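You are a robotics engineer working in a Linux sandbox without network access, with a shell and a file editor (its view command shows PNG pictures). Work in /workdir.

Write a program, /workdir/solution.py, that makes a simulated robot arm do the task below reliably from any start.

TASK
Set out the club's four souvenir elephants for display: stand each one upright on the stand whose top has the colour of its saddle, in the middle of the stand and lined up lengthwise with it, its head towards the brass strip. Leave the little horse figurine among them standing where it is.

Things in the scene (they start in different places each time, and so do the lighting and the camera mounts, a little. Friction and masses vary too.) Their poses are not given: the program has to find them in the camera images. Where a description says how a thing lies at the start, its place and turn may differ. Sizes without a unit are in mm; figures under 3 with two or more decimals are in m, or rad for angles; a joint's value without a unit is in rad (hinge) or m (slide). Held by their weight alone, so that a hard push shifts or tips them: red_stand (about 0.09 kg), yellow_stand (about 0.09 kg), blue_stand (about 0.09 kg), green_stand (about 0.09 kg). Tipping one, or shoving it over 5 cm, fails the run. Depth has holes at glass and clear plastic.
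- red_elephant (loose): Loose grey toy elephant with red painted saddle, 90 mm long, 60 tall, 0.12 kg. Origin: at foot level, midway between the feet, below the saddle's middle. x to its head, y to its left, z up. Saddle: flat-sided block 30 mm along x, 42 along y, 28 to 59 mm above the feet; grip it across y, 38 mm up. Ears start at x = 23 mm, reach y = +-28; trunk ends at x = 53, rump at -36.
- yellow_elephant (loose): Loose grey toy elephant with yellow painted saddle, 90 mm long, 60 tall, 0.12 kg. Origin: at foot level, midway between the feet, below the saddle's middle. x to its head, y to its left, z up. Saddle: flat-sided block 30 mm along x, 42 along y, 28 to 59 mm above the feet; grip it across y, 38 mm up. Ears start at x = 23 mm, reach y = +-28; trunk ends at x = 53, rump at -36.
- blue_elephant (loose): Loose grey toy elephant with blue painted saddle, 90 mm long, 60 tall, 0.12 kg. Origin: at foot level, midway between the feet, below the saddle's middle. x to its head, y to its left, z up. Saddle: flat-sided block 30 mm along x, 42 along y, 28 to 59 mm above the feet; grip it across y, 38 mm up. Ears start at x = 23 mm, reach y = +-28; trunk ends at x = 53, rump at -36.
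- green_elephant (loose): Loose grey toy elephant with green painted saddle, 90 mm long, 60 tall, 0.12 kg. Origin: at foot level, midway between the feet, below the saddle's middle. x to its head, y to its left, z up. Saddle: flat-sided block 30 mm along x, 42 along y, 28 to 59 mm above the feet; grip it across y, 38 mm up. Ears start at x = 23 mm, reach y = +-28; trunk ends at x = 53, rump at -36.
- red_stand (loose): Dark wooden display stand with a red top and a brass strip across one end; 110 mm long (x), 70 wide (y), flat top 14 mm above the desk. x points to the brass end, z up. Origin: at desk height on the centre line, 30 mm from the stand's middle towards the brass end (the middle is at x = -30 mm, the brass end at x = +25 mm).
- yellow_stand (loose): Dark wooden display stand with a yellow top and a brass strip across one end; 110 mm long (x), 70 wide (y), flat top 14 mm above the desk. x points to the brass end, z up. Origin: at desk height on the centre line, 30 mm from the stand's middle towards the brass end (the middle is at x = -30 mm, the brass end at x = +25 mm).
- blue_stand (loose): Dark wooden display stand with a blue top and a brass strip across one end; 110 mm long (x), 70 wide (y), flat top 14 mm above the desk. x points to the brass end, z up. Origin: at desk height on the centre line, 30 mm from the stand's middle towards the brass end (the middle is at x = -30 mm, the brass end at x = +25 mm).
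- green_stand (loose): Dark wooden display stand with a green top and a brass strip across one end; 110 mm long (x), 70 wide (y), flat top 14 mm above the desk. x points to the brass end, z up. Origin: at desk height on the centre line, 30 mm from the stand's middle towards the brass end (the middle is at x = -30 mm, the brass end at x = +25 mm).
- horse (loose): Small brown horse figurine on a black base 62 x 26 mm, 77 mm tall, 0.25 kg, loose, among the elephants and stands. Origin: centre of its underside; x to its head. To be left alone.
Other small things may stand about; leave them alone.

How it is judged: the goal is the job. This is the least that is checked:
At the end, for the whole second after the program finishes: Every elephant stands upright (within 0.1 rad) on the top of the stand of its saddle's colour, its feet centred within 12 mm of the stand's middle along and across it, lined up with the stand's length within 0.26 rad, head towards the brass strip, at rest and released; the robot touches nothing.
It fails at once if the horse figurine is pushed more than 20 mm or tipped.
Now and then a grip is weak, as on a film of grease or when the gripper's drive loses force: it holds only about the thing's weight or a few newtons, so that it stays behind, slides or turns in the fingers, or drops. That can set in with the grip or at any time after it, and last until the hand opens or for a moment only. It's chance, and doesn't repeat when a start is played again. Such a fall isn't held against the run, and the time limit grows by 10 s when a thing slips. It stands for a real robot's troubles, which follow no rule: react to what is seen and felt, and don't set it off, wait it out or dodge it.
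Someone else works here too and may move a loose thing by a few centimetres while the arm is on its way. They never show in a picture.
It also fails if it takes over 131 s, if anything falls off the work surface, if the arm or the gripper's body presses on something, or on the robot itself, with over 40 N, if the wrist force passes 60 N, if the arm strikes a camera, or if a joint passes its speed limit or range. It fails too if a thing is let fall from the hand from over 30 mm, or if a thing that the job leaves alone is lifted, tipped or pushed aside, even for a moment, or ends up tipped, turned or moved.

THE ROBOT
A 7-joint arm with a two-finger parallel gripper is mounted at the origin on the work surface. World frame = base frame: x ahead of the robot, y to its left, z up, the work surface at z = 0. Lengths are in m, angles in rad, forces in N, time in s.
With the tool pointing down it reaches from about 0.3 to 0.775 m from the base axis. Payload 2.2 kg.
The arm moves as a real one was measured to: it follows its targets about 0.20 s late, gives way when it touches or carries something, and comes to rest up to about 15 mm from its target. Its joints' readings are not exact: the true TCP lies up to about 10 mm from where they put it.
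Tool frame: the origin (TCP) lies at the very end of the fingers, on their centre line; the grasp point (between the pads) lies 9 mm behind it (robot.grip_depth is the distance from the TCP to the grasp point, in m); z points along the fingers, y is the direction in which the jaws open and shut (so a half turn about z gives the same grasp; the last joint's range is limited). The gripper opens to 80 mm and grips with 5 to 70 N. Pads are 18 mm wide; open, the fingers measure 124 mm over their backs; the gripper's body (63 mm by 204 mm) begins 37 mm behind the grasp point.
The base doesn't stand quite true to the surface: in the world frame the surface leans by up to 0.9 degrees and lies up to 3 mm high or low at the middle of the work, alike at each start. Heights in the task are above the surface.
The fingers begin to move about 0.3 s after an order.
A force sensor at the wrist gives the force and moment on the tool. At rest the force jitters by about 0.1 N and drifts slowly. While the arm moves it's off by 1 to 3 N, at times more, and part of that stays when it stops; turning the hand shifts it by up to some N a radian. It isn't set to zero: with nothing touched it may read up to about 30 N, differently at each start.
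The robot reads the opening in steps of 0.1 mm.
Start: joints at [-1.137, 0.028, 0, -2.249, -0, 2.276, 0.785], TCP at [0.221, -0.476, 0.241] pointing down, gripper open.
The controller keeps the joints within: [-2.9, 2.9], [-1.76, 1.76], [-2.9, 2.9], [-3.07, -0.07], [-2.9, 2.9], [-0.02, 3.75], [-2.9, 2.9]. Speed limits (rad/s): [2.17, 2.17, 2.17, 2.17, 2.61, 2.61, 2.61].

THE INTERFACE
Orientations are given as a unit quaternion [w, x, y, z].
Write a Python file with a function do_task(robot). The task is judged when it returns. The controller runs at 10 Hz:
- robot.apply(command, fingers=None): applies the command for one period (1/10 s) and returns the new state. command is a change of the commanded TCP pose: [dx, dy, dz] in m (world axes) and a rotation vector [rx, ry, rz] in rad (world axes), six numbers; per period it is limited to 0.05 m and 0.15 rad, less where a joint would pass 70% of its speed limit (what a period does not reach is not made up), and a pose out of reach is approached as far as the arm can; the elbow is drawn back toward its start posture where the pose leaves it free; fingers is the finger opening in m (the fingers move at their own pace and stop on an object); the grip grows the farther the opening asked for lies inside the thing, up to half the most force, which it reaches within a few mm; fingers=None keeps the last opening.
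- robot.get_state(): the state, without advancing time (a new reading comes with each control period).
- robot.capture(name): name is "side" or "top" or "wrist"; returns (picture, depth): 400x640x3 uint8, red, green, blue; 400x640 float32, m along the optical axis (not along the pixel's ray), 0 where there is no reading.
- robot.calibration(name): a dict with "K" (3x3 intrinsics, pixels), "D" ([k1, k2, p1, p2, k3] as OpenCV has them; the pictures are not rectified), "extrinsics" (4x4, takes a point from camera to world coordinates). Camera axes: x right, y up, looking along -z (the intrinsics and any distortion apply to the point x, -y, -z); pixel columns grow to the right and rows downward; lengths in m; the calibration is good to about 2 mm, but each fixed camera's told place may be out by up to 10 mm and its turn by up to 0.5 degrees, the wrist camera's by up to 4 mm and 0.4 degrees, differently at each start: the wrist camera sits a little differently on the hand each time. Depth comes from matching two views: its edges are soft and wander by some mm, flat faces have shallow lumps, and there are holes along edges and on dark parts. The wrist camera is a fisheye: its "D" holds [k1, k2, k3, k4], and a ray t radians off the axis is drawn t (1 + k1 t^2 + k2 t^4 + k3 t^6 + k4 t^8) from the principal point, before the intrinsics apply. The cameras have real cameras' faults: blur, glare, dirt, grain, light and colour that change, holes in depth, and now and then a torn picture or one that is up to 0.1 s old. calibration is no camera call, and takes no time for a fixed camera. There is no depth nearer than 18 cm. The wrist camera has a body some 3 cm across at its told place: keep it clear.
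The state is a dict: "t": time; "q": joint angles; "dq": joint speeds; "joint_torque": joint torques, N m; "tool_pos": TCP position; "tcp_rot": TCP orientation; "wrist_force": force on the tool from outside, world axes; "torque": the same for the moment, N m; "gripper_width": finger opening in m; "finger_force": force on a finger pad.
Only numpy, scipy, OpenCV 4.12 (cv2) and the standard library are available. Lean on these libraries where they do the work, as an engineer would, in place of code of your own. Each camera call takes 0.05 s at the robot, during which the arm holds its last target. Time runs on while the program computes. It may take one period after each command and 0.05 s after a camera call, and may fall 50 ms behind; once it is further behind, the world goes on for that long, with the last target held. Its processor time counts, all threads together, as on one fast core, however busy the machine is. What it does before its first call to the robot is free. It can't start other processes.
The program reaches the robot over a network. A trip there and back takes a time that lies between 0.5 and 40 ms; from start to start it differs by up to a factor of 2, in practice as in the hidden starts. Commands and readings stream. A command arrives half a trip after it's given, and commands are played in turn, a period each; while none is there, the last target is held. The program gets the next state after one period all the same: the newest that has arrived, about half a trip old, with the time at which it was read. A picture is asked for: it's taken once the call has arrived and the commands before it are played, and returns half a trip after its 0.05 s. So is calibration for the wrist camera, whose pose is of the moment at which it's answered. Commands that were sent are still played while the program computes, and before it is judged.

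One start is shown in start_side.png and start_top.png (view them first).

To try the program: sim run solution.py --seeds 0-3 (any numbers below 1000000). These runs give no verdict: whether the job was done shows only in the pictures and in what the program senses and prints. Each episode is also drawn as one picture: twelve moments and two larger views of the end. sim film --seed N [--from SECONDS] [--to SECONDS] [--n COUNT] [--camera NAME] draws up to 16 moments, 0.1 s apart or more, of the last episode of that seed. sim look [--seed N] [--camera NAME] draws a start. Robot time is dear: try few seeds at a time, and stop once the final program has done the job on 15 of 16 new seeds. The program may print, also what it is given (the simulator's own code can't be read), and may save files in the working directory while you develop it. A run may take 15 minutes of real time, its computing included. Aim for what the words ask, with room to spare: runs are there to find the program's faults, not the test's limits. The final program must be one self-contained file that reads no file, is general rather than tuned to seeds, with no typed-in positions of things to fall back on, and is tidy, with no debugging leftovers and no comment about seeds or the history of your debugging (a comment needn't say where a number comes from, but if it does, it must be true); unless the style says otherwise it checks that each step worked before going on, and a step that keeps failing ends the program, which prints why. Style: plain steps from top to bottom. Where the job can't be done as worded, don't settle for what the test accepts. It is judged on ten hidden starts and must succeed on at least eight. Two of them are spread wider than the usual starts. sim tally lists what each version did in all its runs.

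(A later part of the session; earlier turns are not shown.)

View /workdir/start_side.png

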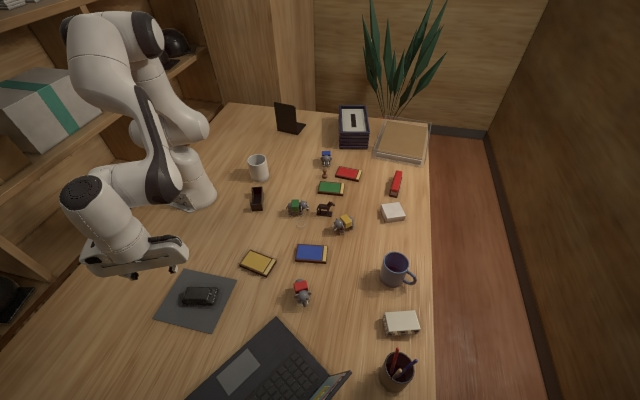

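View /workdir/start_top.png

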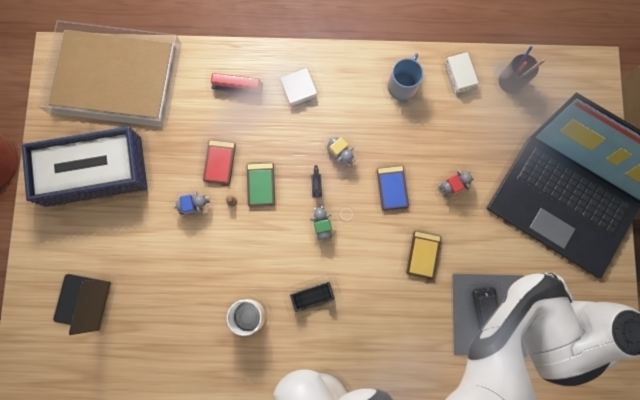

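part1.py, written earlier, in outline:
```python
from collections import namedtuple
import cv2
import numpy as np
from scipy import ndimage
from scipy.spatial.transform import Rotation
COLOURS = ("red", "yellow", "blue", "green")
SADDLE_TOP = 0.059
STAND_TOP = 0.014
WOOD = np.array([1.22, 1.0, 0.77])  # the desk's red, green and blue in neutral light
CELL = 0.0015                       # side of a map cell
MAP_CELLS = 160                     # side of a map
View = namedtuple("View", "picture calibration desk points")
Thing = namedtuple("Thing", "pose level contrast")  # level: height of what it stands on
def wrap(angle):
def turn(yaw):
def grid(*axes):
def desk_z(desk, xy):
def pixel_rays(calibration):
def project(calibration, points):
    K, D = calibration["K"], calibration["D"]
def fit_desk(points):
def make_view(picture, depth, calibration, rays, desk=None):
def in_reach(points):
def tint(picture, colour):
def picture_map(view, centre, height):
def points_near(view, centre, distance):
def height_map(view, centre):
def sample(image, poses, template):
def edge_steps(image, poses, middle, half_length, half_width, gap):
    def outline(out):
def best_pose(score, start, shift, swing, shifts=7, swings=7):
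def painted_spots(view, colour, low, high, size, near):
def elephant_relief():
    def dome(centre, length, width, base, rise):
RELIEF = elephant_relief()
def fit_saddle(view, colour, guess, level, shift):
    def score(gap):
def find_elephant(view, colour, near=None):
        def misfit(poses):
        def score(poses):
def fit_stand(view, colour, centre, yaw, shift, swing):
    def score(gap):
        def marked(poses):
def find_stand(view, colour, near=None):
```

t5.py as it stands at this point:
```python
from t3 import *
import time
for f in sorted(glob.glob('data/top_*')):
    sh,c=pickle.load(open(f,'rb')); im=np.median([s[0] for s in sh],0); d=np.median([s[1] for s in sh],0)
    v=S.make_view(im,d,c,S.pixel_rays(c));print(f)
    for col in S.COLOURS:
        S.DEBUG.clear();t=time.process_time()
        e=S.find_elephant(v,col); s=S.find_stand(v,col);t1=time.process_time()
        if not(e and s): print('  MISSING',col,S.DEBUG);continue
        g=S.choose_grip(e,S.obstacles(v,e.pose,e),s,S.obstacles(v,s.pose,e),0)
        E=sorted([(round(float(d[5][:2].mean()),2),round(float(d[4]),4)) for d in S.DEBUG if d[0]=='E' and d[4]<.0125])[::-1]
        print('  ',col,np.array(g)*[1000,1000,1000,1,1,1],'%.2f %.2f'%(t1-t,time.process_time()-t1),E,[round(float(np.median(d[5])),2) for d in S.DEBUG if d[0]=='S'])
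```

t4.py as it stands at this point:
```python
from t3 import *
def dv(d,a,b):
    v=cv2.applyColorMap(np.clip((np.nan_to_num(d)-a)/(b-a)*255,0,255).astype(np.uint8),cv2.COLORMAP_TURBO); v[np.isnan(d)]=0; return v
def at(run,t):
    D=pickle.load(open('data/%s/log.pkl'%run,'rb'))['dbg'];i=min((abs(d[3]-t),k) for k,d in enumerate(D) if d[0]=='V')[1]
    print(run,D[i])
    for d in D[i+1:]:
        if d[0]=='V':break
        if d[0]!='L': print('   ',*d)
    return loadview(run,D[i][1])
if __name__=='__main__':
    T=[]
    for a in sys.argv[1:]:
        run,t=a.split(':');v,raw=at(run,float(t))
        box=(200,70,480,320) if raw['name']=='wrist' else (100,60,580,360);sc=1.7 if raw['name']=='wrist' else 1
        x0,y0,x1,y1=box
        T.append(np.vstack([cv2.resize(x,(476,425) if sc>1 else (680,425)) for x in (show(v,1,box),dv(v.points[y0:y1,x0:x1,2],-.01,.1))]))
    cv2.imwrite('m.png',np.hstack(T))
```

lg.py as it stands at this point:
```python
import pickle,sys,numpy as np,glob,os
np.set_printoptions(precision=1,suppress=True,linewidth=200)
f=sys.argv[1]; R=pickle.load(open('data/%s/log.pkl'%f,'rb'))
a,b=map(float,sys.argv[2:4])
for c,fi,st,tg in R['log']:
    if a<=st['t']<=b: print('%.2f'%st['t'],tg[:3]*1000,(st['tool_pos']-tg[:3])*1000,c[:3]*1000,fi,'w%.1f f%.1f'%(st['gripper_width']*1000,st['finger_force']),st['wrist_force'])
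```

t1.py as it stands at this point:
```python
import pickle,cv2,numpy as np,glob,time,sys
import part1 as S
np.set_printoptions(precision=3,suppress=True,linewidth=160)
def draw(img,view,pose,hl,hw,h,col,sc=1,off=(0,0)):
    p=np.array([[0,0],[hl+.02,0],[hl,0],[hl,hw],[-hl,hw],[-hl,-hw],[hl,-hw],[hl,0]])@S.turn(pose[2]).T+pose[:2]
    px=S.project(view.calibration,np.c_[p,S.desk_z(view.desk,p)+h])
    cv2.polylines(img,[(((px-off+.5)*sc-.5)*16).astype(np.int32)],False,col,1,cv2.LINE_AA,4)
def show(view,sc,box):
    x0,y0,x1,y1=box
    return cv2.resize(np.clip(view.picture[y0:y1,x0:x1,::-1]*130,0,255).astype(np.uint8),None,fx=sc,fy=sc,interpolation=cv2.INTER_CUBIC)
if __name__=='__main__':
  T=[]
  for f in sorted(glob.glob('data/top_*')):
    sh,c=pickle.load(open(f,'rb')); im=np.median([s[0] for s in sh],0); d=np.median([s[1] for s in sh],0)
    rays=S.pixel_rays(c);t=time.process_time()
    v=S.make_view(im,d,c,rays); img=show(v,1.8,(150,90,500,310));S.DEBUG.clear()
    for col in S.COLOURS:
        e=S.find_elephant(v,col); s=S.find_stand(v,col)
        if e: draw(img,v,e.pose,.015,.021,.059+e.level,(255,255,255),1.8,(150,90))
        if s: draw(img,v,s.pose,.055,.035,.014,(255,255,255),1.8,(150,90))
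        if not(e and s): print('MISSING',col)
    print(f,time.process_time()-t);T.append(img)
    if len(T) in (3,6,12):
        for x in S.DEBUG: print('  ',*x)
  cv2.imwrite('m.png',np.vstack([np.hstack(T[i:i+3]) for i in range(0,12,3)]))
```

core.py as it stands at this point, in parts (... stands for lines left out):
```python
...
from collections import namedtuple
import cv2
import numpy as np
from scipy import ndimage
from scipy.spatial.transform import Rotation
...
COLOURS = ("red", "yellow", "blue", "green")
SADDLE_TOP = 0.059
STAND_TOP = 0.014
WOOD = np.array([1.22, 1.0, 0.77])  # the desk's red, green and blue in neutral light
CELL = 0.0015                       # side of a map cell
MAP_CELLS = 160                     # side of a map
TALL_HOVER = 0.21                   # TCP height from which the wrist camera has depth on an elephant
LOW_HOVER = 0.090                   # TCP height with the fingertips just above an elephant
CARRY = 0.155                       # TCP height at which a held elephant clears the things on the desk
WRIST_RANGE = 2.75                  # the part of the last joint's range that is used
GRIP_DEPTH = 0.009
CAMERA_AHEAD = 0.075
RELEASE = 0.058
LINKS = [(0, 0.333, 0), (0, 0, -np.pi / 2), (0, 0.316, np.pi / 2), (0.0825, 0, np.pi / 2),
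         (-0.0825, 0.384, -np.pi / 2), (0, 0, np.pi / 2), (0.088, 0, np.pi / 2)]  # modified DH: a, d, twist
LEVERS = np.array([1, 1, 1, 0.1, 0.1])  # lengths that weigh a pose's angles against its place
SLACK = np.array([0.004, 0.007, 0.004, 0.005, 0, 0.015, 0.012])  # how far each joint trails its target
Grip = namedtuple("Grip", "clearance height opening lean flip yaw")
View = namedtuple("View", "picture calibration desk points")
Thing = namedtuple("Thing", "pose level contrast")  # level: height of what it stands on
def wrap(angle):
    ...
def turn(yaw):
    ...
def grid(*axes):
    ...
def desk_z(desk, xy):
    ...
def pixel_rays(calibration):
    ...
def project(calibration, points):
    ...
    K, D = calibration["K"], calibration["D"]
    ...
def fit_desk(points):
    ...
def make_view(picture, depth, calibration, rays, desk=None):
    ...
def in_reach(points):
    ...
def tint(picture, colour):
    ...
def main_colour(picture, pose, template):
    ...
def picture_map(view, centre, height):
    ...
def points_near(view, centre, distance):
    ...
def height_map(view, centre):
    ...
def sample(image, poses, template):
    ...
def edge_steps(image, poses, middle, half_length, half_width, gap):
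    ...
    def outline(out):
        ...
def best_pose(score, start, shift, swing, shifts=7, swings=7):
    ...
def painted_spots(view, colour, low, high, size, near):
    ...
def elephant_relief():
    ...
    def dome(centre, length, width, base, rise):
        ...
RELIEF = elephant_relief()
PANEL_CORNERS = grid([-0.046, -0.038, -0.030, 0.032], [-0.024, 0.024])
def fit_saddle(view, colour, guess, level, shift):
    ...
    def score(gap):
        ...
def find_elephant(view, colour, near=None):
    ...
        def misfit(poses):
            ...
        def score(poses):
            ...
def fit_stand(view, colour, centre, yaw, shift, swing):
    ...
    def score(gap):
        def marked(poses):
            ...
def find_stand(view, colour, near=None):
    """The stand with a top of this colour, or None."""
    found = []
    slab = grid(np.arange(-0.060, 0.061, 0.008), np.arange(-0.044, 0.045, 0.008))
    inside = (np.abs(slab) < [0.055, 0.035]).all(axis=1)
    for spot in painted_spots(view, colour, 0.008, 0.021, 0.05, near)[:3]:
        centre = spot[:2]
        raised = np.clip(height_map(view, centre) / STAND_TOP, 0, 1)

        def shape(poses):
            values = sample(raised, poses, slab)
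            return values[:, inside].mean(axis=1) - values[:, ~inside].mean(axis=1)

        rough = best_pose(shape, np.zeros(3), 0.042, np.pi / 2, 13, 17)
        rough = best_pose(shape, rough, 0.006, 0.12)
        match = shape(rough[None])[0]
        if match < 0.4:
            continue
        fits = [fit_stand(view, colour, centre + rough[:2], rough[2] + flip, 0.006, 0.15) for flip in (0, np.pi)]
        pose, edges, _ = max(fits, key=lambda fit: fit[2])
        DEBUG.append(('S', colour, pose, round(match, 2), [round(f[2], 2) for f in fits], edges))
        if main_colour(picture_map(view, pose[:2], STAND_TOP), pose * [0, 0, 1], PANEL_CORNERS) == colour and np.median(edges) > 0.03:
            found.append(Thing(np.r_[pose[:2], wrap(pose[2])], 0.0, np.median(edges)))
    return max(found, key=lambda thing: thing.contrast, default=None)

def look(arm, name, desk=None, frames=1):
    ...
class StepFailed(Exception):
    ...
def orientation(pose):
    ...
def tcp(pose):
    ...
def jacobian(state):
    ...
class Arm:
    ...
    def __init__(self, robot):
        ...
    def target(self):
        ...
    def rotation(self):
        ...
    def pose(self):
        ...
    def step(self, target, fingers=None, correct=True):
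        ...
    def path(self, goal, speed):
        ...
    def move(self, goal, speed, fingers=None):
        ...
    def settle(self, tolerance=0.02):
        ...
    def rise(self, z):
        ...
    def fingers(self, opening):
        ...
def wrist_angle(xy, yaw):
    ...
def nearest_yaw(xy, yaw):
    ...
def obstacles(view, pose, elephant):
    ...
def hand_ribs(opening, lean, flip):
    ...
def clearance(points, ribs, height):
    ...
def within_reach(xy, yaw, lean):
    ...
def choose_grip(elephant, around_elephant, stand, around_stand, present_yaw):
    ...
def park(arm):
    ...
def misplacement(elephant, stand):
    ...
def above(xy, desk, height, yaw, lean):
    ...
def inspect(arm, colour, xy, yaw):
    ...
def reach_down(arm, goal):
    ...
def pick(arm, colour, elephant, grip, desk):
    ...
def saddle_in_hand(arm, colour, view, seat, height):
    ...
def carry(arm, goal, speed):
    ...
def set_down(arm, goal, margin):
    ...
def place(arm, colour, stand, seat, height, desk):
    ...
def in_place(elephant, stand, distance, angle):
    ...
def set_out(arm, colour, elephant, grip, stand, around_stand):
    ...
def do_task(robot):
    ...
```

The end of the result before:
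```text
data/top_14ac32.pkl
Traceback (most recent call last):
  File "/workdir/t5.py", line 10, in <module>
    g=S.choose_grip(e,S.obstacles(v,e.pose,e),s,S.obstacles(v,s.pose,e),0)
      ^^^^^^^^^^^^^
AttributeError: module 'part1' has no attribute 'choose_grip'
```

```bash
cd /workdir; sed -i 's/import part1 as S/import core as S/' t1.py; OMP_NUM_THREADS=1 python3 t5.py
```

```text
data/top_14ac32.pkl
   red [15.168 50.    68.     0.     0.    -0.835] 0.21 0.01 [(0.29, 0.0068)] [0.23, 0.06]
   yellow [20.956 42.    68.     0.     0.     0.695] 0.17 0.01 [(0.25, 0.0061)] [0.23, -0.04, -0.15]
   blue [17.088 42.    68.     0.     0.     2.164] 0.22 0.02 [(0.34, 0.0073)] [0.45, 0.11, 0.08]
   green [30.    42.    68.     0.     0.    -1.409] 0.06 0.01 [(0.22, 0.0064)] [0.38]
data/top_367b6d.pkl
   red [30.    42.    68.     0.     0.     0.935] 0.22 0.02 [(0.14, 0.006), (0.1, 0.0083)] [0.2, -0.02, -0.01]
   yellow [30.    42.    68.     0.     0.     1.551] 0.18 0.01 [(0.19, 0.0065)] [0.22, -0.0, -0.12]
   blue [13.057 54.    68.     0.17   0.     1.297] 0.16 0.03 [(0.28, 0.0078)] [0.3]
   green [30.    42.    68.     0.     0.     0.725] 0.07 0.01 [(0.19, 0.0061)] [0.3]
data/top_3dea17.pkl
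   red [30.    42.    68.     0.     0.     1.239] 0.16 0.01 [(0.21, 0.0068)] [0.17]
   yellow [18.798 42.    68.     0.     0.     1.137] 0.19 0.01 [(0.16, 0.0061)] [0.09, -0.0]
   blue [30.    42.    68.     0.     0.     0.362] 0.20 0.01 [(0.13, 0.0068)] [0.25, 0.02]
   green [15.582 54.    68.     0.     0.     1.773] 0.07 0.01 [(0.19, 0.0061)] [0.24]
data/top_638252.pkl
   red [24.75  42.    68.     0.     0.     0.805] 0.14 0.01 [(0.34, 0.0063)] [0.32]
   yellow [18.338 42.    68.     0.     0.    -1.359] 0.19 0.02 [(0.29, 0.0068)] [0.24, 0.02, -0.18]
   blue [29.412 42.    68.     0.     3.142  1.469] 0.23 0.01 [(0.4, 0.0063)] [0.58, 0.13]
   green [27.115 42.    68.     0.     0.    -1.359] 0.07 0.01 [(0.34, 0.0062)] [0.41]
data/top_729a07.pkl
   red [30.    42.    68.     0.     3.142  0.504] 0.17 0.02 [(0.24, 0.0067)] [0.32]
   yellow [30.    42.    68.     0.     3.142 -0.495] 0.18 0.01 [(0.26, 0.0061)] [0.19, 0.01, -0.19]
   blue [30.    42.    68.     0.     0.     2.294] 0.24 0.01 [(0.39, 0.0065)] [0.57, 0.1, 0.1]
   green [ 5.414 54.    68.     0.     3.142 -0.675] 0.08 0.08 [(0.27, 0.0064)] [0.39]
data/top_9d0838.pkl
   red [ 6.44  54.    68.     0.17   3.142  0.132] 0.24 0.09 [(0.47, 0.0067)] [0.62, 0.01, -0.01]
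   yellow [30.    42.    68.     0.     0.    -0.987] 0.16 0.02 [(0.35, 0.0069)] [0.25, 0.02, -0.03]
   blue [24.527 42.    68.     0.     3.142 -0.052] 0.20 0.01 [(0.6, 0.0057)] [0.93]
   green [23.291 42.    68.     0.     3.142 -0.855] 0.08 0.02 [(0.53, 0.0062)] [0.69]
data/top_ba632d.pkl
   red [16.595 50.    68.     0.     3.142  0.142] 0.15 0.01 [(0.29, 0.0066)] [0.3, 0.08]
   yellow [30.   42.   68.    0.    0.   -0.06] 0.23 0.01 [(0.32, 0.0073)] [0.18, 0.0, -0.03]
   blue [30.   42.   68.    0.    0.    2.81] 0.22 0.01 [(0.36, 0.0058)] [0.46, 0.1]
   green [27.371 42.    68.     0.     0.     0.564] 0.10 0.01 [(0.28, 0.0076)] [0.36, 0.01]
data/top_bdf322.pkl
   red [19.111 42.    68.     0.     3.142  0.494] 0.14 0.02 [(0.32, 0.0055)] [0.32]
   yellow [30.    42.    68.     0.     0.     1.269] 0.21 0.01 [(0.26, 0.007)] [0.13, 0.01, -0.21]
   blue [12.127 54.    56.     0.     0.     0.292] 0.21 0.02 [(0.36, 0.0066)] [0.62, 0.12]
   green [29.873 42.    68.     0.     0.    -1.259] 0.07 0.02 [(0.31, 0.0065)] [0.42]
data/top_c70bfd.pkl
   red [15.908 54.    68.     0.     0.    -0.725] 0.17 0.02 [(0.3, 0.0068), (0.01, 0.0124)] [0.28, 0.08]
   yellow [28.04  42.    68.     0.     3.142  1.461] 0.18 0.02 [(0.27, 0.0068)] [0.22, -0.01, -0.22]
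   blue [30.    42.    68.     0.     0.     3.443] 0.23 0.02 [(0.35, 0.0065)] [0.49, 0.11, 0.08]
   green [22.675 42.    68.     0.     0.     0.424] 0.07 0.02 [(0.26, 0.0066)] [0.36]
data/top_cfd970.pkl
   red [19.374 42.    68.     0.     0.    -0.454] 0.17 0.01 [(0.29, 0.0063)] [0.31]
   yellow [30.    42.    68.     0.     3.142 -0.07 ] 0.22 0.01 [(0.22, 0.0063)] [0.2, -0.04, -0.18]
   blue [15.609 50.    68.     0.     3.142 -0.614] 0.26 0.02 [(0.32, 0.0065)] [0.49, 0.09, 0.08]
   green [17.21  50.    68.     0.     3.142  1.571] 0.09 0.02 [(0.22, 0.0068)] [0.27]
data/top_eb3929.pkl
   red [30.    42.    68.     0.     0.     2.246] 0.12 0.01 [(0.3, 0.0058)] [0.2]
   yellow [20.222 42.    68.     0.     3.142  1.489] 0.21 0.02 [(0.26, 0.0063)] [0.19, -0.1, -0.04]
   blue [18.222 54.    68.     0.     0.    -0.322] 0.30 0.02 [(0.31, 0.0075)] [0.41, 0.09, 0.09]
   green [18.755 42.    68.     0.     3.142 -0.252] 0.10 0.01 [(0.21, 0.0067)] [0.36]
data/top_fbaf90.pkl
   red [30.    42.    68.     0.     0.     2.638] 0.25 0.02 [(0.24, 0.0067), (0.11, 0.0085), (0.1, 0.0081), (0.03, 0.012)] [0.29, 0.11, -0.07]
   yellow [24.943 42.    68.     0.     0.    -1.037] 0.23 0.03 [(0.32, 0.0076)] [0.25, -0.06, -0.17]
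   blue [30.    42.    68.     0.     0.     2.204] 0.17 0.02 [(0.26, 0.0071)] [0.46, 0.1, 0.08]
   green [30.    42.    68.     0.     0.     0.452] 0.08 0.01 [(0.27, 0.0069)] [0.35]
```

```bash
cd /workdir; sed -i 's/if match < 0.4:/if match < 0.5:/' core.py; cat core.py wrap.py > dev.py; sim run dev.py --seeds 9-12 > out.txt; cut -c1-200 out.txt | grep -v -e ' low ' -e ' seat ' -e ' job '
```

```text
seed 9: ran (96.44 s, 1.63 s of it while the program computed)
  peaks (forces smoothed over 0.04 s; joint_speed as a share of its limit): {'wrist_N': 8.15, 'joint_speed': 0.61}; upsets: ['red_elephant was moved 22 mm at 3.5 s']
  printed:
    3.9 hover red [0.3288 0.3504 0.8654] [0.03   0.042  0.068  0.     0.     0.8654]
    7.9 held [-0.0016 -0.0017] [0.2307 0.1386 0.2348 0.2458] 0.041756 34.990636110305786
    11.8 held [-0.0025 -0.0039] [0.1907 0.3573 0.2683 0.4042] 0.041756 34.983020424842834
    11.8 stand [ 0.0043 -0.0074  0.0067] False
    15.4 touch [ 0.0015  0.0007 -0.0013  0.0011 -0.0023] 9.291995464607604
    17.5 off [0.0034 0.001  0.0203]
    20.2 hover yellow [ 0.4574 -0.3105  1.6008] [0.03   0.042  0.068  0.     0.     1.6008]
    24.6 held [ 0.0016 -0.0017] [0.3291 0.1868 0.3645 0.417 ] 0.041902 34.880268573760986
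    27.9 held [ 0.0001 -0.0026] [0.1858 0.1097 0.2493 0.2595] 0.041902 34.87323045730591
    27.9 stand [ 0.0027 -0.0123  0.0067] False
    31.1 touch [ 0.0015 -0.0001  0.0007  0.0009 -0.0035] 4.218266693863843
    33.3 off [0.001  0.0019 0.0154]
    35.6 hover green [0.5265 0.0936 0.7454] [0.0211 0.042  0.068  0.     0.     0.7454]
    39.8 held [-0.001  -0.0015] [0.1824 0.3261 0.2873 0.3012] 0.041756 34.963377714157104
    43.0 held [-0.001  -0.0014] [0.1994 0.397  0.3214 0.347 ] 0.041756 34.96691823005676
    43.0 stand [ 0.0031 -0.0084  0.02  ] False
    46.5 touch [ 0.0002  0.0003 -0.0015  0.0026 -0.003 ] 5.166428019729372
    48.7 off [-0.0097  0.0023  0.0033]
    48.7 hover green [ 0.4183 -0.0626  0.07  ] [0.03  0.042 0.068 0.    0.    0.07 ]
    green elephant: it is no longer where it was measured
    52.3 off [ 0.0015  0.0024 -0.0067]
    54.6 hover blue [ 0.6862 -0.0987  1.279 ] [0.0036 0.054  0.068  0.34   0.     1.279 ]
    59.1 held [ 0.0021 -0.0032] [0.1909 0.4212 0.2037 0.1971] 0.041756 34.960373640060425
    63.5 held [0.0009 0.0002] [0.2616 0.6089 0.1842 0.3323] 0.041756 34.95505750179291
    63.5 stand None False
    69.5 touch [ 0.0011 -0.0005  0.0011  0.0015  0.0041] 2.3423147371324102
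    blue elephant: the wrist camera does not see its stand
    73.4 hover blue [ 0.6887 -0.0999  1.279 ] [0.0019 0.054  0.068  0.17   0.     1.279 ]
    77.9 held [ 0.001 -0.002] [0.2245 0.5902 0.3111 0.2912] 0.041756 34.92925465106964
    82.2 held [ 0.     -0.0026] [0.1659 0.6853 0.2673 0.305 ] 0.041756 34.92292284965515
    82.2 stand [ 0.0005 -0.0038 -0.1627] False
    85.6 touch [ 0.      0.0011 -0.0003 -0.0045  0.0044] 5.052581655612041
    88.6 off [-0.0109 -0.0002 -0.0018]
    88.6 hover blue [0.5367 0.3464 0.0382] [0.0105 0.054  0.068  0.     0.     0.0382]
    blue elephant: it is no longer where it was measured
    92.8 off [ 0.0008  0.0028 -0.0651]
    94.5 off [ 0.0047  0.0082 -0.01  ]
    94.5 off [ 0.0039 -0.0063 -0.0079]
    94.5 off [ 0.0024 -0.0023 -0.16  ]
    94.5 off [ 0.0039 -0.0069  0.0767]
    All four elephants are on their stands.
    rec 367b6d_2
seed 10: ran (75.21 s, 1.21 s of it while the program computed)
  peaks (forces smoothed over 0.04 s; joint_speed as a share of its limit): {'wrist_N': 5.43, 'joint_speed': 0.69}
  printed:
    3.9 hover yellow [ 0.5033  0.0587 -1.6508] [0.0295 0.042  0.068  0.     3.1416 1.4908]
    8.3 held [0.0029 0.0025] [0.2707 0.4399 0.5202 0.3811] 0.041902 34.80757534503937
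    12.2 held [0.0045 0.0013] [0.349  0.5    0.5183 0.5349] 0.041902 34.8000705242157
    12.2 stand [ 0.0182 -0.0054  0.0067] False
    15.4 touch [-0.0019 -0.0005  0.0025 -0.008   0.0012] 5.032192791005038
    17.6 off [-0.0001  0.0036  0.0088]
    19.4 hover blue [ 0.6047  0.3249 -2.8698] [0.0176 0.042  0.068  0.     0.     3.4134]
    23.4 held [0.0039 0.0019] [0.3976 0.3056 0.4488 0.4895] 0.041756 34.99390661716461
    29.1 held [0.0006 0.0006] [0.2    0.4474 0.4366 0.4757] 0.041756 34.993096590042114
    29.1 stand [ 0.0087 -0.0119  0.0133] False
    32.6 touch [ 0.001  -0.0002 -0.0003  0.0003 -0.0036] 8.29556570636958
    34.8 off [-0.0114  0.0014 -0.0067]
    34.8 hover blue [ 0.3777 -0.3375  0.06  ] [0.03  0.042 0.068 0.    0.    0.06 ]
    blue elephant: it is no longer where it was measured
    38.4 off [0.0007 0.0012 0.0033]
    41.5 hover green [0.462  0.3047 0.3618] [0.0211 0.042  0.068  0.     0.     0.3618]
    45.8 held [-0.0011  0.0022] [0.2726 0.4672 0.3334 0.3964] 0.041756 34.943904876708984
    50.4 held [-0.0023  0.0004] [0.2131 0.4467 0.295  0.4524] 0.041756 34.93798077106476
    50.4 stand [ 0.0115 -0.0092  0.0133] False
    53.9 touch [-0.0001  0.0013 -0.0005 -0.0014 -0.0032] 2.3838754079834814
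    56.1 off [ 0.0014  0.0015 -0.0051]
    58.1 hover red [ 0.5339 -0.0722 -0.7354] [ 0.0136  0.054   0.062  -0.17    0.     -0.7354]
    61.8 held [-0.0025  0.0018] [0.4369 0.3622 0.3504 0.4009] 0.041756 34.93246614933014
    64.9 held [-0.003   0.0024] [0.3755 0.4815 0.4505 0.4589] 0.041756 34.92870032787323
    64.9 stand [ 0.0134 -0.0056  0.0133] False
    68.3 touch [ 0.0027 -0.0002  0.0007  0.0015 -0.0068] 4.200384085962263
    71.1 off [0.0024 0.0016 0.0054]
    73.2 off [ 0.0044 -0.0018  0.0321]
    73.2 off [0.0063 0.0068 0.0054]
    73.2 off [ 0.0016 -0.0032 -0.0633]
    73.2 off [ 0.0021 -0.0017  0.0112]
    All four elephants are on their stands.
    rec c70bfd_0
seed 11: ran (96.71 s, 2.73 s of it while the program computed)
  peaks (forces smoothed over 0.04 s; joint_speed as a share of its limit): {'wrist_N': 10.09, 'joint_speed': 0.62}
  printed:
    4.4 hover red [ 0.5972 -0.2338  1.259 ] [0.03  0.042 0.068 0.    0.    1.259]
    8.6 held [ 0.0013 -0.0009] [0.3118 0.3258 0.3592 0.4078] 0.042048 34.625650859379675
    12.7 held [ 0.0005 -0.0014] [0.2586 0.2929 0.458  0.2612] 0.042048 34.62045460852096
    12.7 stand [0.0203 0.0003 0.0067] False
    16.1 touch [-0.0005 -0.0007  0.0002 -0.0015  0.001 ] 2.586633601666078
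    18.2 off [ 0.0011 -0.0016  0.0167]
    20.4 hover blue [ 0.4117 -0.2194  0.3836] [0.03   0.042  0.068  0.     0.     0.3836]
    24.6 held [ 0.0002 -0.0008] [0.3662 0.5332 0.4572 0.5282] 0.041756 34.90767180919647
    27.8 held [-0.0004 -0.0017] [0.2893 0.3804 0.4248 0.2987] 0.041902 14.07833218574524
    27.8 stand [ 0.0157 -0.0114  0.02  ] False
    31.6 touch [ 0.0018  0.0005 -0.0011  0.0009 -0.004 ] 2.080507131602605
    33.8 off [-0.0106  0.0028 -0.0079]
    33.8 hover blue [ 0.5659 -0.3704  0.1418] [0.03   0.042  0.068  0.     0.     0.1418]
    blue elephant: it is no longer where it was measured
    37.3 off [ 0.0001  0.0022 -0.0046]
    39.5 hover yellow [0.5431 0.0311 1.189 ] [0.0173 0.042  0.068  0.     0.     1.189 ]
    43.7 held [ 0.0019 -0.0002] [0.3283 0.3856 0.305  0.5798] 0.041902 34.82169270515442
    48.0 held [ 0.0016 -0.0005] [0.2277 0.3231 0.4219 0.3473] 0.041902 34.81822192668915
    48.0 stand [ 0.0143 -0.0111  0.0133] False
    51.7 touch [-0.0001 -0.0009 -0.0008 -0.0021 -0.0031] 6.5637443908596715
    54.0 off [-0.0003 -0.0034  0.0033]
    56.3 hover green [0.4478 0.1719 1.7626] [0.0151 0.05   0.056  0.     0.     1.7626]
    60.5 held [ 0.0008 -0.0008] [0.2926 0.491  0.4252 0.412 ] 0.041902 19.675719738006592
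    green elephant: it slipped out of the fingers
    63.6 hover green [0.4483 0.1724 1.7626] [0.0155 0.054  0.056  0.     0.     1.7626]
    67.3 held [ 0.0003 -0.0007] [0.3248 0.5462 0.4181 0.4239] 0.041756 34.92090940475464
    71.0 held [ 0.0003 -0.001 ] [0.3274 0.4643 0.402  0.3651] 0.041756 34.91725444793701
    71.0 stand [0.0185 0.0043 0.0133] False
    75.1 touch [ 0.0016  0.0015  0.     -0.0009 -0.0017] 5.502618539049511
    77.2 off [ 0.0023 -0.0008  0.0067]
    78.9 off [ 0.0011  0.0005 -0.02  ]
    78.9 off [ 0.2399  0.5818 -2.8649]
    78.9 off [0.0034 0.001  0.1167]
    yellow elephant: the wrist camera does not see it standing
    84.5 off [0.0008 0.0004 0.05  ]
    84.5 off [0.0034 0.0013 0.1267]
    yellow elephant: the wrist camera does not see it standing
    88.9 off [0.0003 0.0001 0.0567]
    88.9 off [0.0036 0.0007 0.1097]
    yellow elephant: the wrist camera does not see it standing
    94.7 off [-0.0001  0.0003  0.04  ]
    94.7 off [0.0037 0.0014 0.1097]
    Stopped: cannot find ['yellow', 'blue']
    rec 3dea17_0
seed 12: ran (73.48 s, 1.36 s of it while the program computed)
  peaks (forces smoothed over 0.04 s; joint_speed as a share of its limit): {'wrist_N': 7.38, 'joint_speed': 0.59}
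  printed:
    3.3 hover green [ 0.5258 -0.1788 -1.429 ] [ 0.03   0.042  0.068  0.     0.    -1.429]
    7.5 held [ 0.0002 -0.0005] [0.2275 0.4128 0.5462 0.5478] 0.041902 34.80293333530426
    11.3 held [-0.0001  0.0026] [0.2812 0.4853 0.412  0.413 ] 0.041902 34.79059875011444
    11.3 stand [ 0.0119 -0.0053  0.0133] False
    15.5 touch [ 0.0028  0.0001  0.0005 -0.0024 -0.0048] 5.041635926605183
    17.6 off [ 0.0027 -0.0004  0.    ]
    19.8 hover yellow [0.4354 0.2917 0.6954] [0.017  0.042  0.068  0.     0.     0.6954]
    24.0 held [-0.0009 -0.0002] [0.2872 0.5423 0.6132 0.5218] 0.041756 34.98872101306915
    27.6 held [-0.001 -0.001] [0.342  0.3991 0.5026 0.5038] 0.041756 34.99027132987976
    27.6 stand [ 0.012  -0.0091  0.0067] False
    31.3 touch [-0.0002  0.0007 -0.0007 -0.0011 -0.0028] 4.956398838818732
    33.5 off [ 0.0016 -0.0021 -0.0146]
    35.4 hover red [ 0.5775  0.1137 -0.7954] [ 0.011   0.054   0.068   0.      0.     -0.7954]
    39.4 held [-0.0016 -0.0007] [0.3686 0.4983 0.6337 0.532 ] 0.041756 34.96335983276367
    42.8 held [-0.0018 -0.0027] [0.3783 0.4177 0.3919 0.2487] 0.041756 34.95709419250488
    42.8 stand [ 0.0125 -0.0123  0.0133] False
    46.3 touch [ 0.0006 -0.0002  0.0003  0.0067 -0.0012] 3.366245144472757
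    48.4 off [ 0.0012 -0.0017  0.0079]
    51.5 hover blue [0.5884 0.369  2.2262] [0.03   0.042  0.068  0.     0.     2.2262]
    55.3 held [0.     0.0004] [0.3338 0.5846 0.4451 0.6107] 0.041902 34.66400756841722
    60.8 held [-0.0008 -0.0001] [0.257  0.5274 0.49   0.457 ] 0.041902 34.66046036809985
    60.8 stand [ 0.0103 -0.0146  0.0133] False
    64.3 touch [-0.0003 -0.0002 -0.0008 -0.0008 -0.0002] 9.617600185545648
    66.5 off [-0.0102 -0.0033 -0.0079]
    66.5 hover blue [ 0.3677 -0.2241  0.1818] [0.03   0.042  0.068  0.     0.     0.1818]
    blue elephant: it is no longer where it was measured
    70.0 off [-0.0005 -0.0045  0.0021]
    71.5 off [ 0.0062  0.0017 -0.0021]
    71.5 off [ 0.0051  0.0036 -0.0212]
    71.5 off [-0.0011 -0.003  -0.0012]
    71.5 off [0.0041 0.0078 0.0067]
    All four elephants are on their stands.
    rec 14ac32_0
seed 9 drawn, picture: /workdir/pics/film_23_9.png
seed 10 drawn, picture: /workdir/pics/film_23_10.png
seed 11 drawn, picture: /workdir/pics/film_23_11.png
seed 12 drawn, picture: /workdir/pics/film_23_12.png
4 run
```

```bash
cd /workdir; python3 t4.py 3dea17_0:78.9 367b6d_2:63.5 367b6d_2:82.2; python3 lg.py 3dea17_0 27.5 32 | cut -c1-120;  python3 lg.py 3dea17_0 60.2 62
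```

View /workdir/m.png

```text
3dea17_0 ('V', 26, 'top', 78.875)
    E red [ 0.596  0.172 -0.   ] 0.07 0.0061 [0.143 0.133 0.115 0.028]
    S red [0.595 0.171 0.02 ] 0.68 [np.float32(0.25), np.float32(0.14)] [0.066 0.089 0.086 0.083]
    S red [0.778 0.184 1.058] 0.63 [np.float32(0.28), np.float32(0.24)] [-0.     0.066  0.136  0.009]
    E yellow [ 0.283 -0.275 -0.05 ] 0.072 0.0061 [0.046 0.055 0.014 0.052]
    E yellow [0.518 0.515 0.612] 0.082 0.0297 [0.001 0.027 0.007 0.002]
    E yellow [ 0.526  0.311 -2.872] 0.07 0.007 [ 0.192  0.02  -0.006  0.021]
    E yellow [ 0.625  0.174 -3.412] 0.074 0.007 [0.152 0.024 0.034 0.022]
    E yellow [ 0.767 -0.183  0.957] 0.042 0.0131 [0.008 0.014 0.016 0.037]
    S yellow [ 0.282 -0.269 -0.007] 0.71 [np.float32(0.29), np.float32(0.13)] [0.009 0.104 0.076 0.031]
    E blue [ 0.564 -0.36   0.05 ] 0.073 0.0069 [0.174 0.149 0.051 0.292]
    E green [0.5   0.306 0.01 ] 0.072 0.0063 [0.15  0.144 0.234 0.04 ]
    S green [ 0.496  0.305 -0.107] 0.63 [np.float32(0.31), np.float32(0.11)] [0.057 0.178 0.133 0.151]
367b6d_2 ('V', 21, 'wrist', 63.55)
    H blue [ 0.438  0.342 -0.045] [0.262 0.609 0.184 0.332] 0.0928881486689913
367b6d_2 ('V', 25, 'wrist', 82.1583)
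    H blue [ 0.454  0.341 -0.017] [0.166 0.685 0.267 0.305] 0.09338114153891422
    S blue [ 0.545  0.344 -0.123] 0.5 [np.float32(1.01), np.float32(0.95)] [0.529 0.531 0.376 0.354]
27.57 [ 486.8 -369.1  160.3] [ -1.4  -2.1 -11.2] [-1.5  0.1  0.4] None w41.9 f14.1 [-13.8   8.3 -12. ]
27.67 [ 486.8 -369.1  160.3] [  0.4  -0.8 -10.5] [-1.7 -0.8 -0.2] None w41.9 f14.1 [-13.5   8.2 -11. ]
27.77 [ 486.8 -369.1  160.3] [  0.5  -0.6 -10.5] [-1.  -0.6 -0.1] None w41.9 f14.1 [-13.4   8.6 -11. ]
27.98 [ 487.8 -369.2  160.3] [ -2.2  -2.7 -10.6] [1.  0.2 0.2] None w41.9 f14.1 [-13.9   8.8 -11. ]
28.07 [ 491.9 -369.4  160.3] [ -6.8  -3.1 -10.6] [6.1 2.4 0.3] None w41.9 f14.1 [-13.7   8.4 -10.8]
28.18 [ 500.9 -369.9  160.3] [-15.1  -1.8 -10.6] [11.8  2.3  0.1] None w41.9 f14.1 [-14.    8.4 -11. ]
28.27 [ 514.8 -370.3  160.3] [-25.4   1.3  -9.6] [16.8  1.8 -0.3] None w41.9 f14.1 [-14.6   9.  -10.6]
28.38 [ 532.  -370.5  160.3] [-34.2   5.   -7.4] [18.1  0.6 -0.4] None w41.9 f14.1 [-14.9   9.  -11.8]
28.48 [ 549.3 -370.2  160.3] [-38.4   7.7  -5.1] [17.1  0.1 -0.2] None w41.9 f14.1 [-15.3   9.8 -11. ]
28.57 [ 563.5 -369.6  160.3] [-36.6   9.3  -3.6] [14.2  0.5 -0.2] None w41.9 f14.1 [-14.4   9.2 -10.7]
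28.68 [ 572.7 -369.1  160.3] [-29.1  10.3  -3.3] [ 9.3  0.4 -0.2] None w41.9 f14.1 [-13.5   9.4 -10.6]
28.77 [ 577.  -368.8  160.3] [-18.2  11.   -4.3] [ 4.4 -0.  -0.3] None w41.9 f14.1 [-13.5   8.2 -10.9]
28.88 [ 578.  -368.7  160.3] [-7.6 11.2 -6.2] [ 1.3 -0.8 -0.4] None w41.9 f14.1 [-12.5   7.8 -10.6]
28.98 [ 578.  -368.7  159.6] [-0.4 10.4 -7.6] [ 0.6 -2.8 -1. ] None w41.9 f14.1 [-12.3   8.9 -11. ]
29.07 [ 578.  -368.7  156.4] [ 3.3  8.6 -6.2] [ 0.6 -4.7 -2.2] None w41.9 f14.1 [-13.5   8.6 -11.3]
29.18 [ 578.  -368.7  149.6] [ 5.7  6.9 -0.7] [ 0.3 -2.  -5.8] None w41.9 f14.1 [-13.4   9.  -11.2]
29.27 [ 578.  -368.7  139. ] [6.2 4.9 8.3] [ -1.5   1.8 -12.2] None w41.9 f14.1 [-13.3   9.1 -10.6]
29.38 [ 578.  -368.7  126. ] [ 5.8  3.4 17.5] [ -0.3   1.8 -14.8] None w41.9 f14.1 [-13.2   8.7 -10.4]
29.48 [ 578.  -368.7  112.3] [ 5.7  3.  23.2] [ -0.5   0.9 -15.1] None w41.9 f14.1 [-12.9   8.7  -9.7]
29.57 [ 578.  -368.7   98.5] [ 5.5  2.9 24.3] [ -0.2   0.1 -14.1] None w41.9 f14.1 [-12.6   8.9 -10.6]
29.68 [ 578.  -368.7   85.5] [ 5.   3.  21.7] [ -0.2  -0.  -13.1] None w41.9 f14.1 [-14.    9.  -11.7]
29.77 [ 578.  -368.7   74.9] [ 4.2  3.2 16.2] [ -0.1  -0.1 -10.5] None w41.9 f14.1 [-13.    9.4 -10.9]
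29.88 [ 578.  -368.7   68.1] [3.2 3.5 8.3] [ 0.1 -0.3 -6.5] None w41.9 f14.1 [-13.3   9.3 -10.3]
29.98 [ 578.  -368.7   64.9] [ 2.3  3.9 -0.5] [ 0.  -0.3 -2.8] None w41.9 f14.1 [-13.4   8.9 -10. ]
30.07 [ 578.  -368.7   64.2] [ 1.7  4.1 -7.9] [-0.2 -0.5 -0.4] None w41.9 f14.1 [-13.8   8.7 -10.9]
30.18 [ 578.  -368.7   64.2] [  1.4   4.2 -12. ] [-0.4 -1.1  1.2] None w41.9 f14.1 [-13.8   9.  -11.6]
30.27 [ 578.  -368.7   64.2] [  1.6   4.  -12.8] [-0.4 -1.3  1.8] None w41.9 f14.1 [-14.2   8.8 -11.3]
30.38 [ 578.  -368.7   64.2] [  2.5   3.4 -11.8] [-0.4 -0.7  0.7] None w41.9 f14.1 [-13.8   8.6 -11.1]
30.48 [ 578.  -368.7   64.2] [  3.5   2.7 -10.7] [-0.9 -0.2 -0.2] None w41.9 f14.1 [-13.6   9.  -10.8]
30.57 [ 578.  -368.7   64.2] [  3.9   2.1 -10.1] [-1.1 -0.  -0.4] None w41.9 f14.1 [-13.3   9.  -10.8]
30.68 [ 578.  -368.7   64.2] [  3.6   1.6 -10.1] [-0.8  0.1 -0.2] None w41.9 f14.1 [-13.5   8.9 -10.7]
30.77 [ 578.  -368.7   64.2] [  3.3   1.1 -10.1] [-0.4  0.   0.1] None w41.9 f14.1 [-13.6   8.8 -11. ]
30.88 [ 578.  -368.7   62.2] [ 3.1  0.7 -8.1] [-0.1 -0.1 -1.5] None w41.9 f14.1 [-13.3   9.1 -10.8]
30.98 [ 578.  -368.7   60.2] [ 3.   0.5 -6.1] [-0.  -0.1 -1.8] None w41.9 f14.1 [-13.4   8.7 -10.8]
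31.07 [ 578.  -368.7   58.2] [ 2.9  0.4 -4.1] [ 0.  -0.1 -2.3] None w41.9 f14.1 [-13.3   8.9 -10.9]
31.18 [ 578.  -368.7   56.2] [ 2.8  0.4 -2.4] [ 0.1 -0.2 -2.7] None w41.9 f14.1 [-13.6   8.9 -10.4]
31.27 [ 578.  -368.7   54.2] [ 2.3  0.6 -1.7] [-0.  -0.3 -2.9] None w41.9 f14.1 [-13.5   9.  -10.8]
31.38 [ 578.  -368.7   52.2] [ 2.   0.7 -1.9] [ 0.2 -0.4 -2.6] None w41.9 f14.1 [-13.5   8.8 -10.8]
31.48 [ 578.  -368.7   50.2] [ 1.7  0.7 -2.7] [ 0.2 -0.3 -2.1] None w41.9 f14.1 [-13.6   9.3  -9.1]
31.57 [ 578.  -368.7   48.2] [ 1.8  0.6 -2.1] [ 0.2 -0.3 -1.8] None w41.9 f14.1 [-13.7   9.5  -8.9]
31.68 [ 578.  -368.7   53.1] [ 2.   0.4 -7.9] [0.  0.  4.9] 0.058 w41.9 f14.1 [-13.4   9.4  -8.8]
31.77 [ 578.  -368.7   53.1] [ 2.   0.4 -8.4] [0. 0. 0.] 0.058 w41.9 f14.1 [-13.4   9.2  -9.7]
31.88 [ 578.  -368.7   53.1] [ 2.   0.3 -8.4] [0. 0. 0.] 0.058 w41.9 f14.1 [-13.    9.   -9.8]
31.98 [ 578.  -368.7   53.1] [ 1.9  0.2 -8.4] [0. 0. 0.] 0.058 w45.3 f0.0 [-13.    8.7  -9.9]
60.25 [444.6 173.9  52.9] [ 1.   0.6 -9.9] [0. 0. 0.] 0.0 w43.5 f0.2 [-14.4   9.2  -9.8]
60.35 [444.6 173.9  52.9] [ 1.1  0.6 -9.9] [0. 0. 0.] 0.0 w41.9 f34.8 [-13.9   9.2 -10.3]
60.45 [444.6 173.9  52.9] [ 1.2  0.6 -9.9] [0. 0. 0.] 0.0 w41.9 f19.7 [-13.8   9.3 -10.9]
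60.67 [444.6 173.9  53.6] [  1.2   0.6 -10.6] [-2.4 -0.5  0.5] None w41.9 f4.8 [-13.8   9.3  -9.9]
60.77 [444.6 173.9  56.6] [  1.2   0.6 -13.6] [-1.4 -0.7  5.7] None w41.9 f4.8 [-13.9   9.   -9.9]
60.87 [444.6 173.9  63.1] [  1.2   0.6 -20.2] [-3.2 -1.2  6.9] None w41.9 f4.8 [-14.    9.1 -10.1]
60.97 [444.6 173.9  73.3] [  1.    0.5 -30. ] [-2.4 -0.4  9.9] None w41.9 f4.8 [-13.7   9.4 -11.1]
61.07 [444.6 173.9  85.7] [  0.2  -0.1 -40. ] [-0.6  0.4 12.7] None w41.9 f4.8 [-13.9   9.5 -11.3]
61.17 [444.6 173.9  98.8] [  0.3  -0.7 -46.5] [ 0.4 -0.5 13.4] None w41.9 f4.8 [-14.    8.5 -11. ]
61.27 [444.6 173.9 111.9] [  1.4  -0.8 -48.8] [ 0.  -0.1 13.4] None w40.9 f0.4 [-13.9   8.7 -12. ]
61.37 [444.6 173.9 125. ] [  3.2  -0.9 -48.1] [-0.1 -0.  13.3] None w20.9 f0.0 [-12.6   8.9  -9.8]
61.47 [444.6 173.9 125. ] [  4.7  -1.  -33.2] [0. 0. 0.] 0.056 w3.8 f0.0 [-13.5  10.7  -9.5]
61.57 [444.6 173.9 125. ] [  5.8  -1.  -19.4] [0. 0. 0.] 0.056 w0.4 f0.0 [-13.9   9.7  -9.5]
61.67 [444.6 173.9 125. ] [  5.9  -0.7 -11.3] [0. 0. 0.] 0.056 w0.4 f0.0 [-13.5   8.9  -9.1]
61.77 [444.6 173.9 125. ] [ 4.8 -0.7 -9. ] [0. 0. 0.] 0.056 w3.8 f0.0 [-14.1   9.4  -9.3]
61.87 [444.6 173.9 125. ] [ 3.3 -0.9 -9.8] [0. 0. 0.] 0.056 w12.8 f0.0 [-13.9   9.3  -9.7]
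61.97 [444.6 173.9 125. ] [  2.2  -1.1 -10.5] [0. 0. 0.] 0.056 w22.8 f0.0 [-13.5   8.8  -9.9]
```

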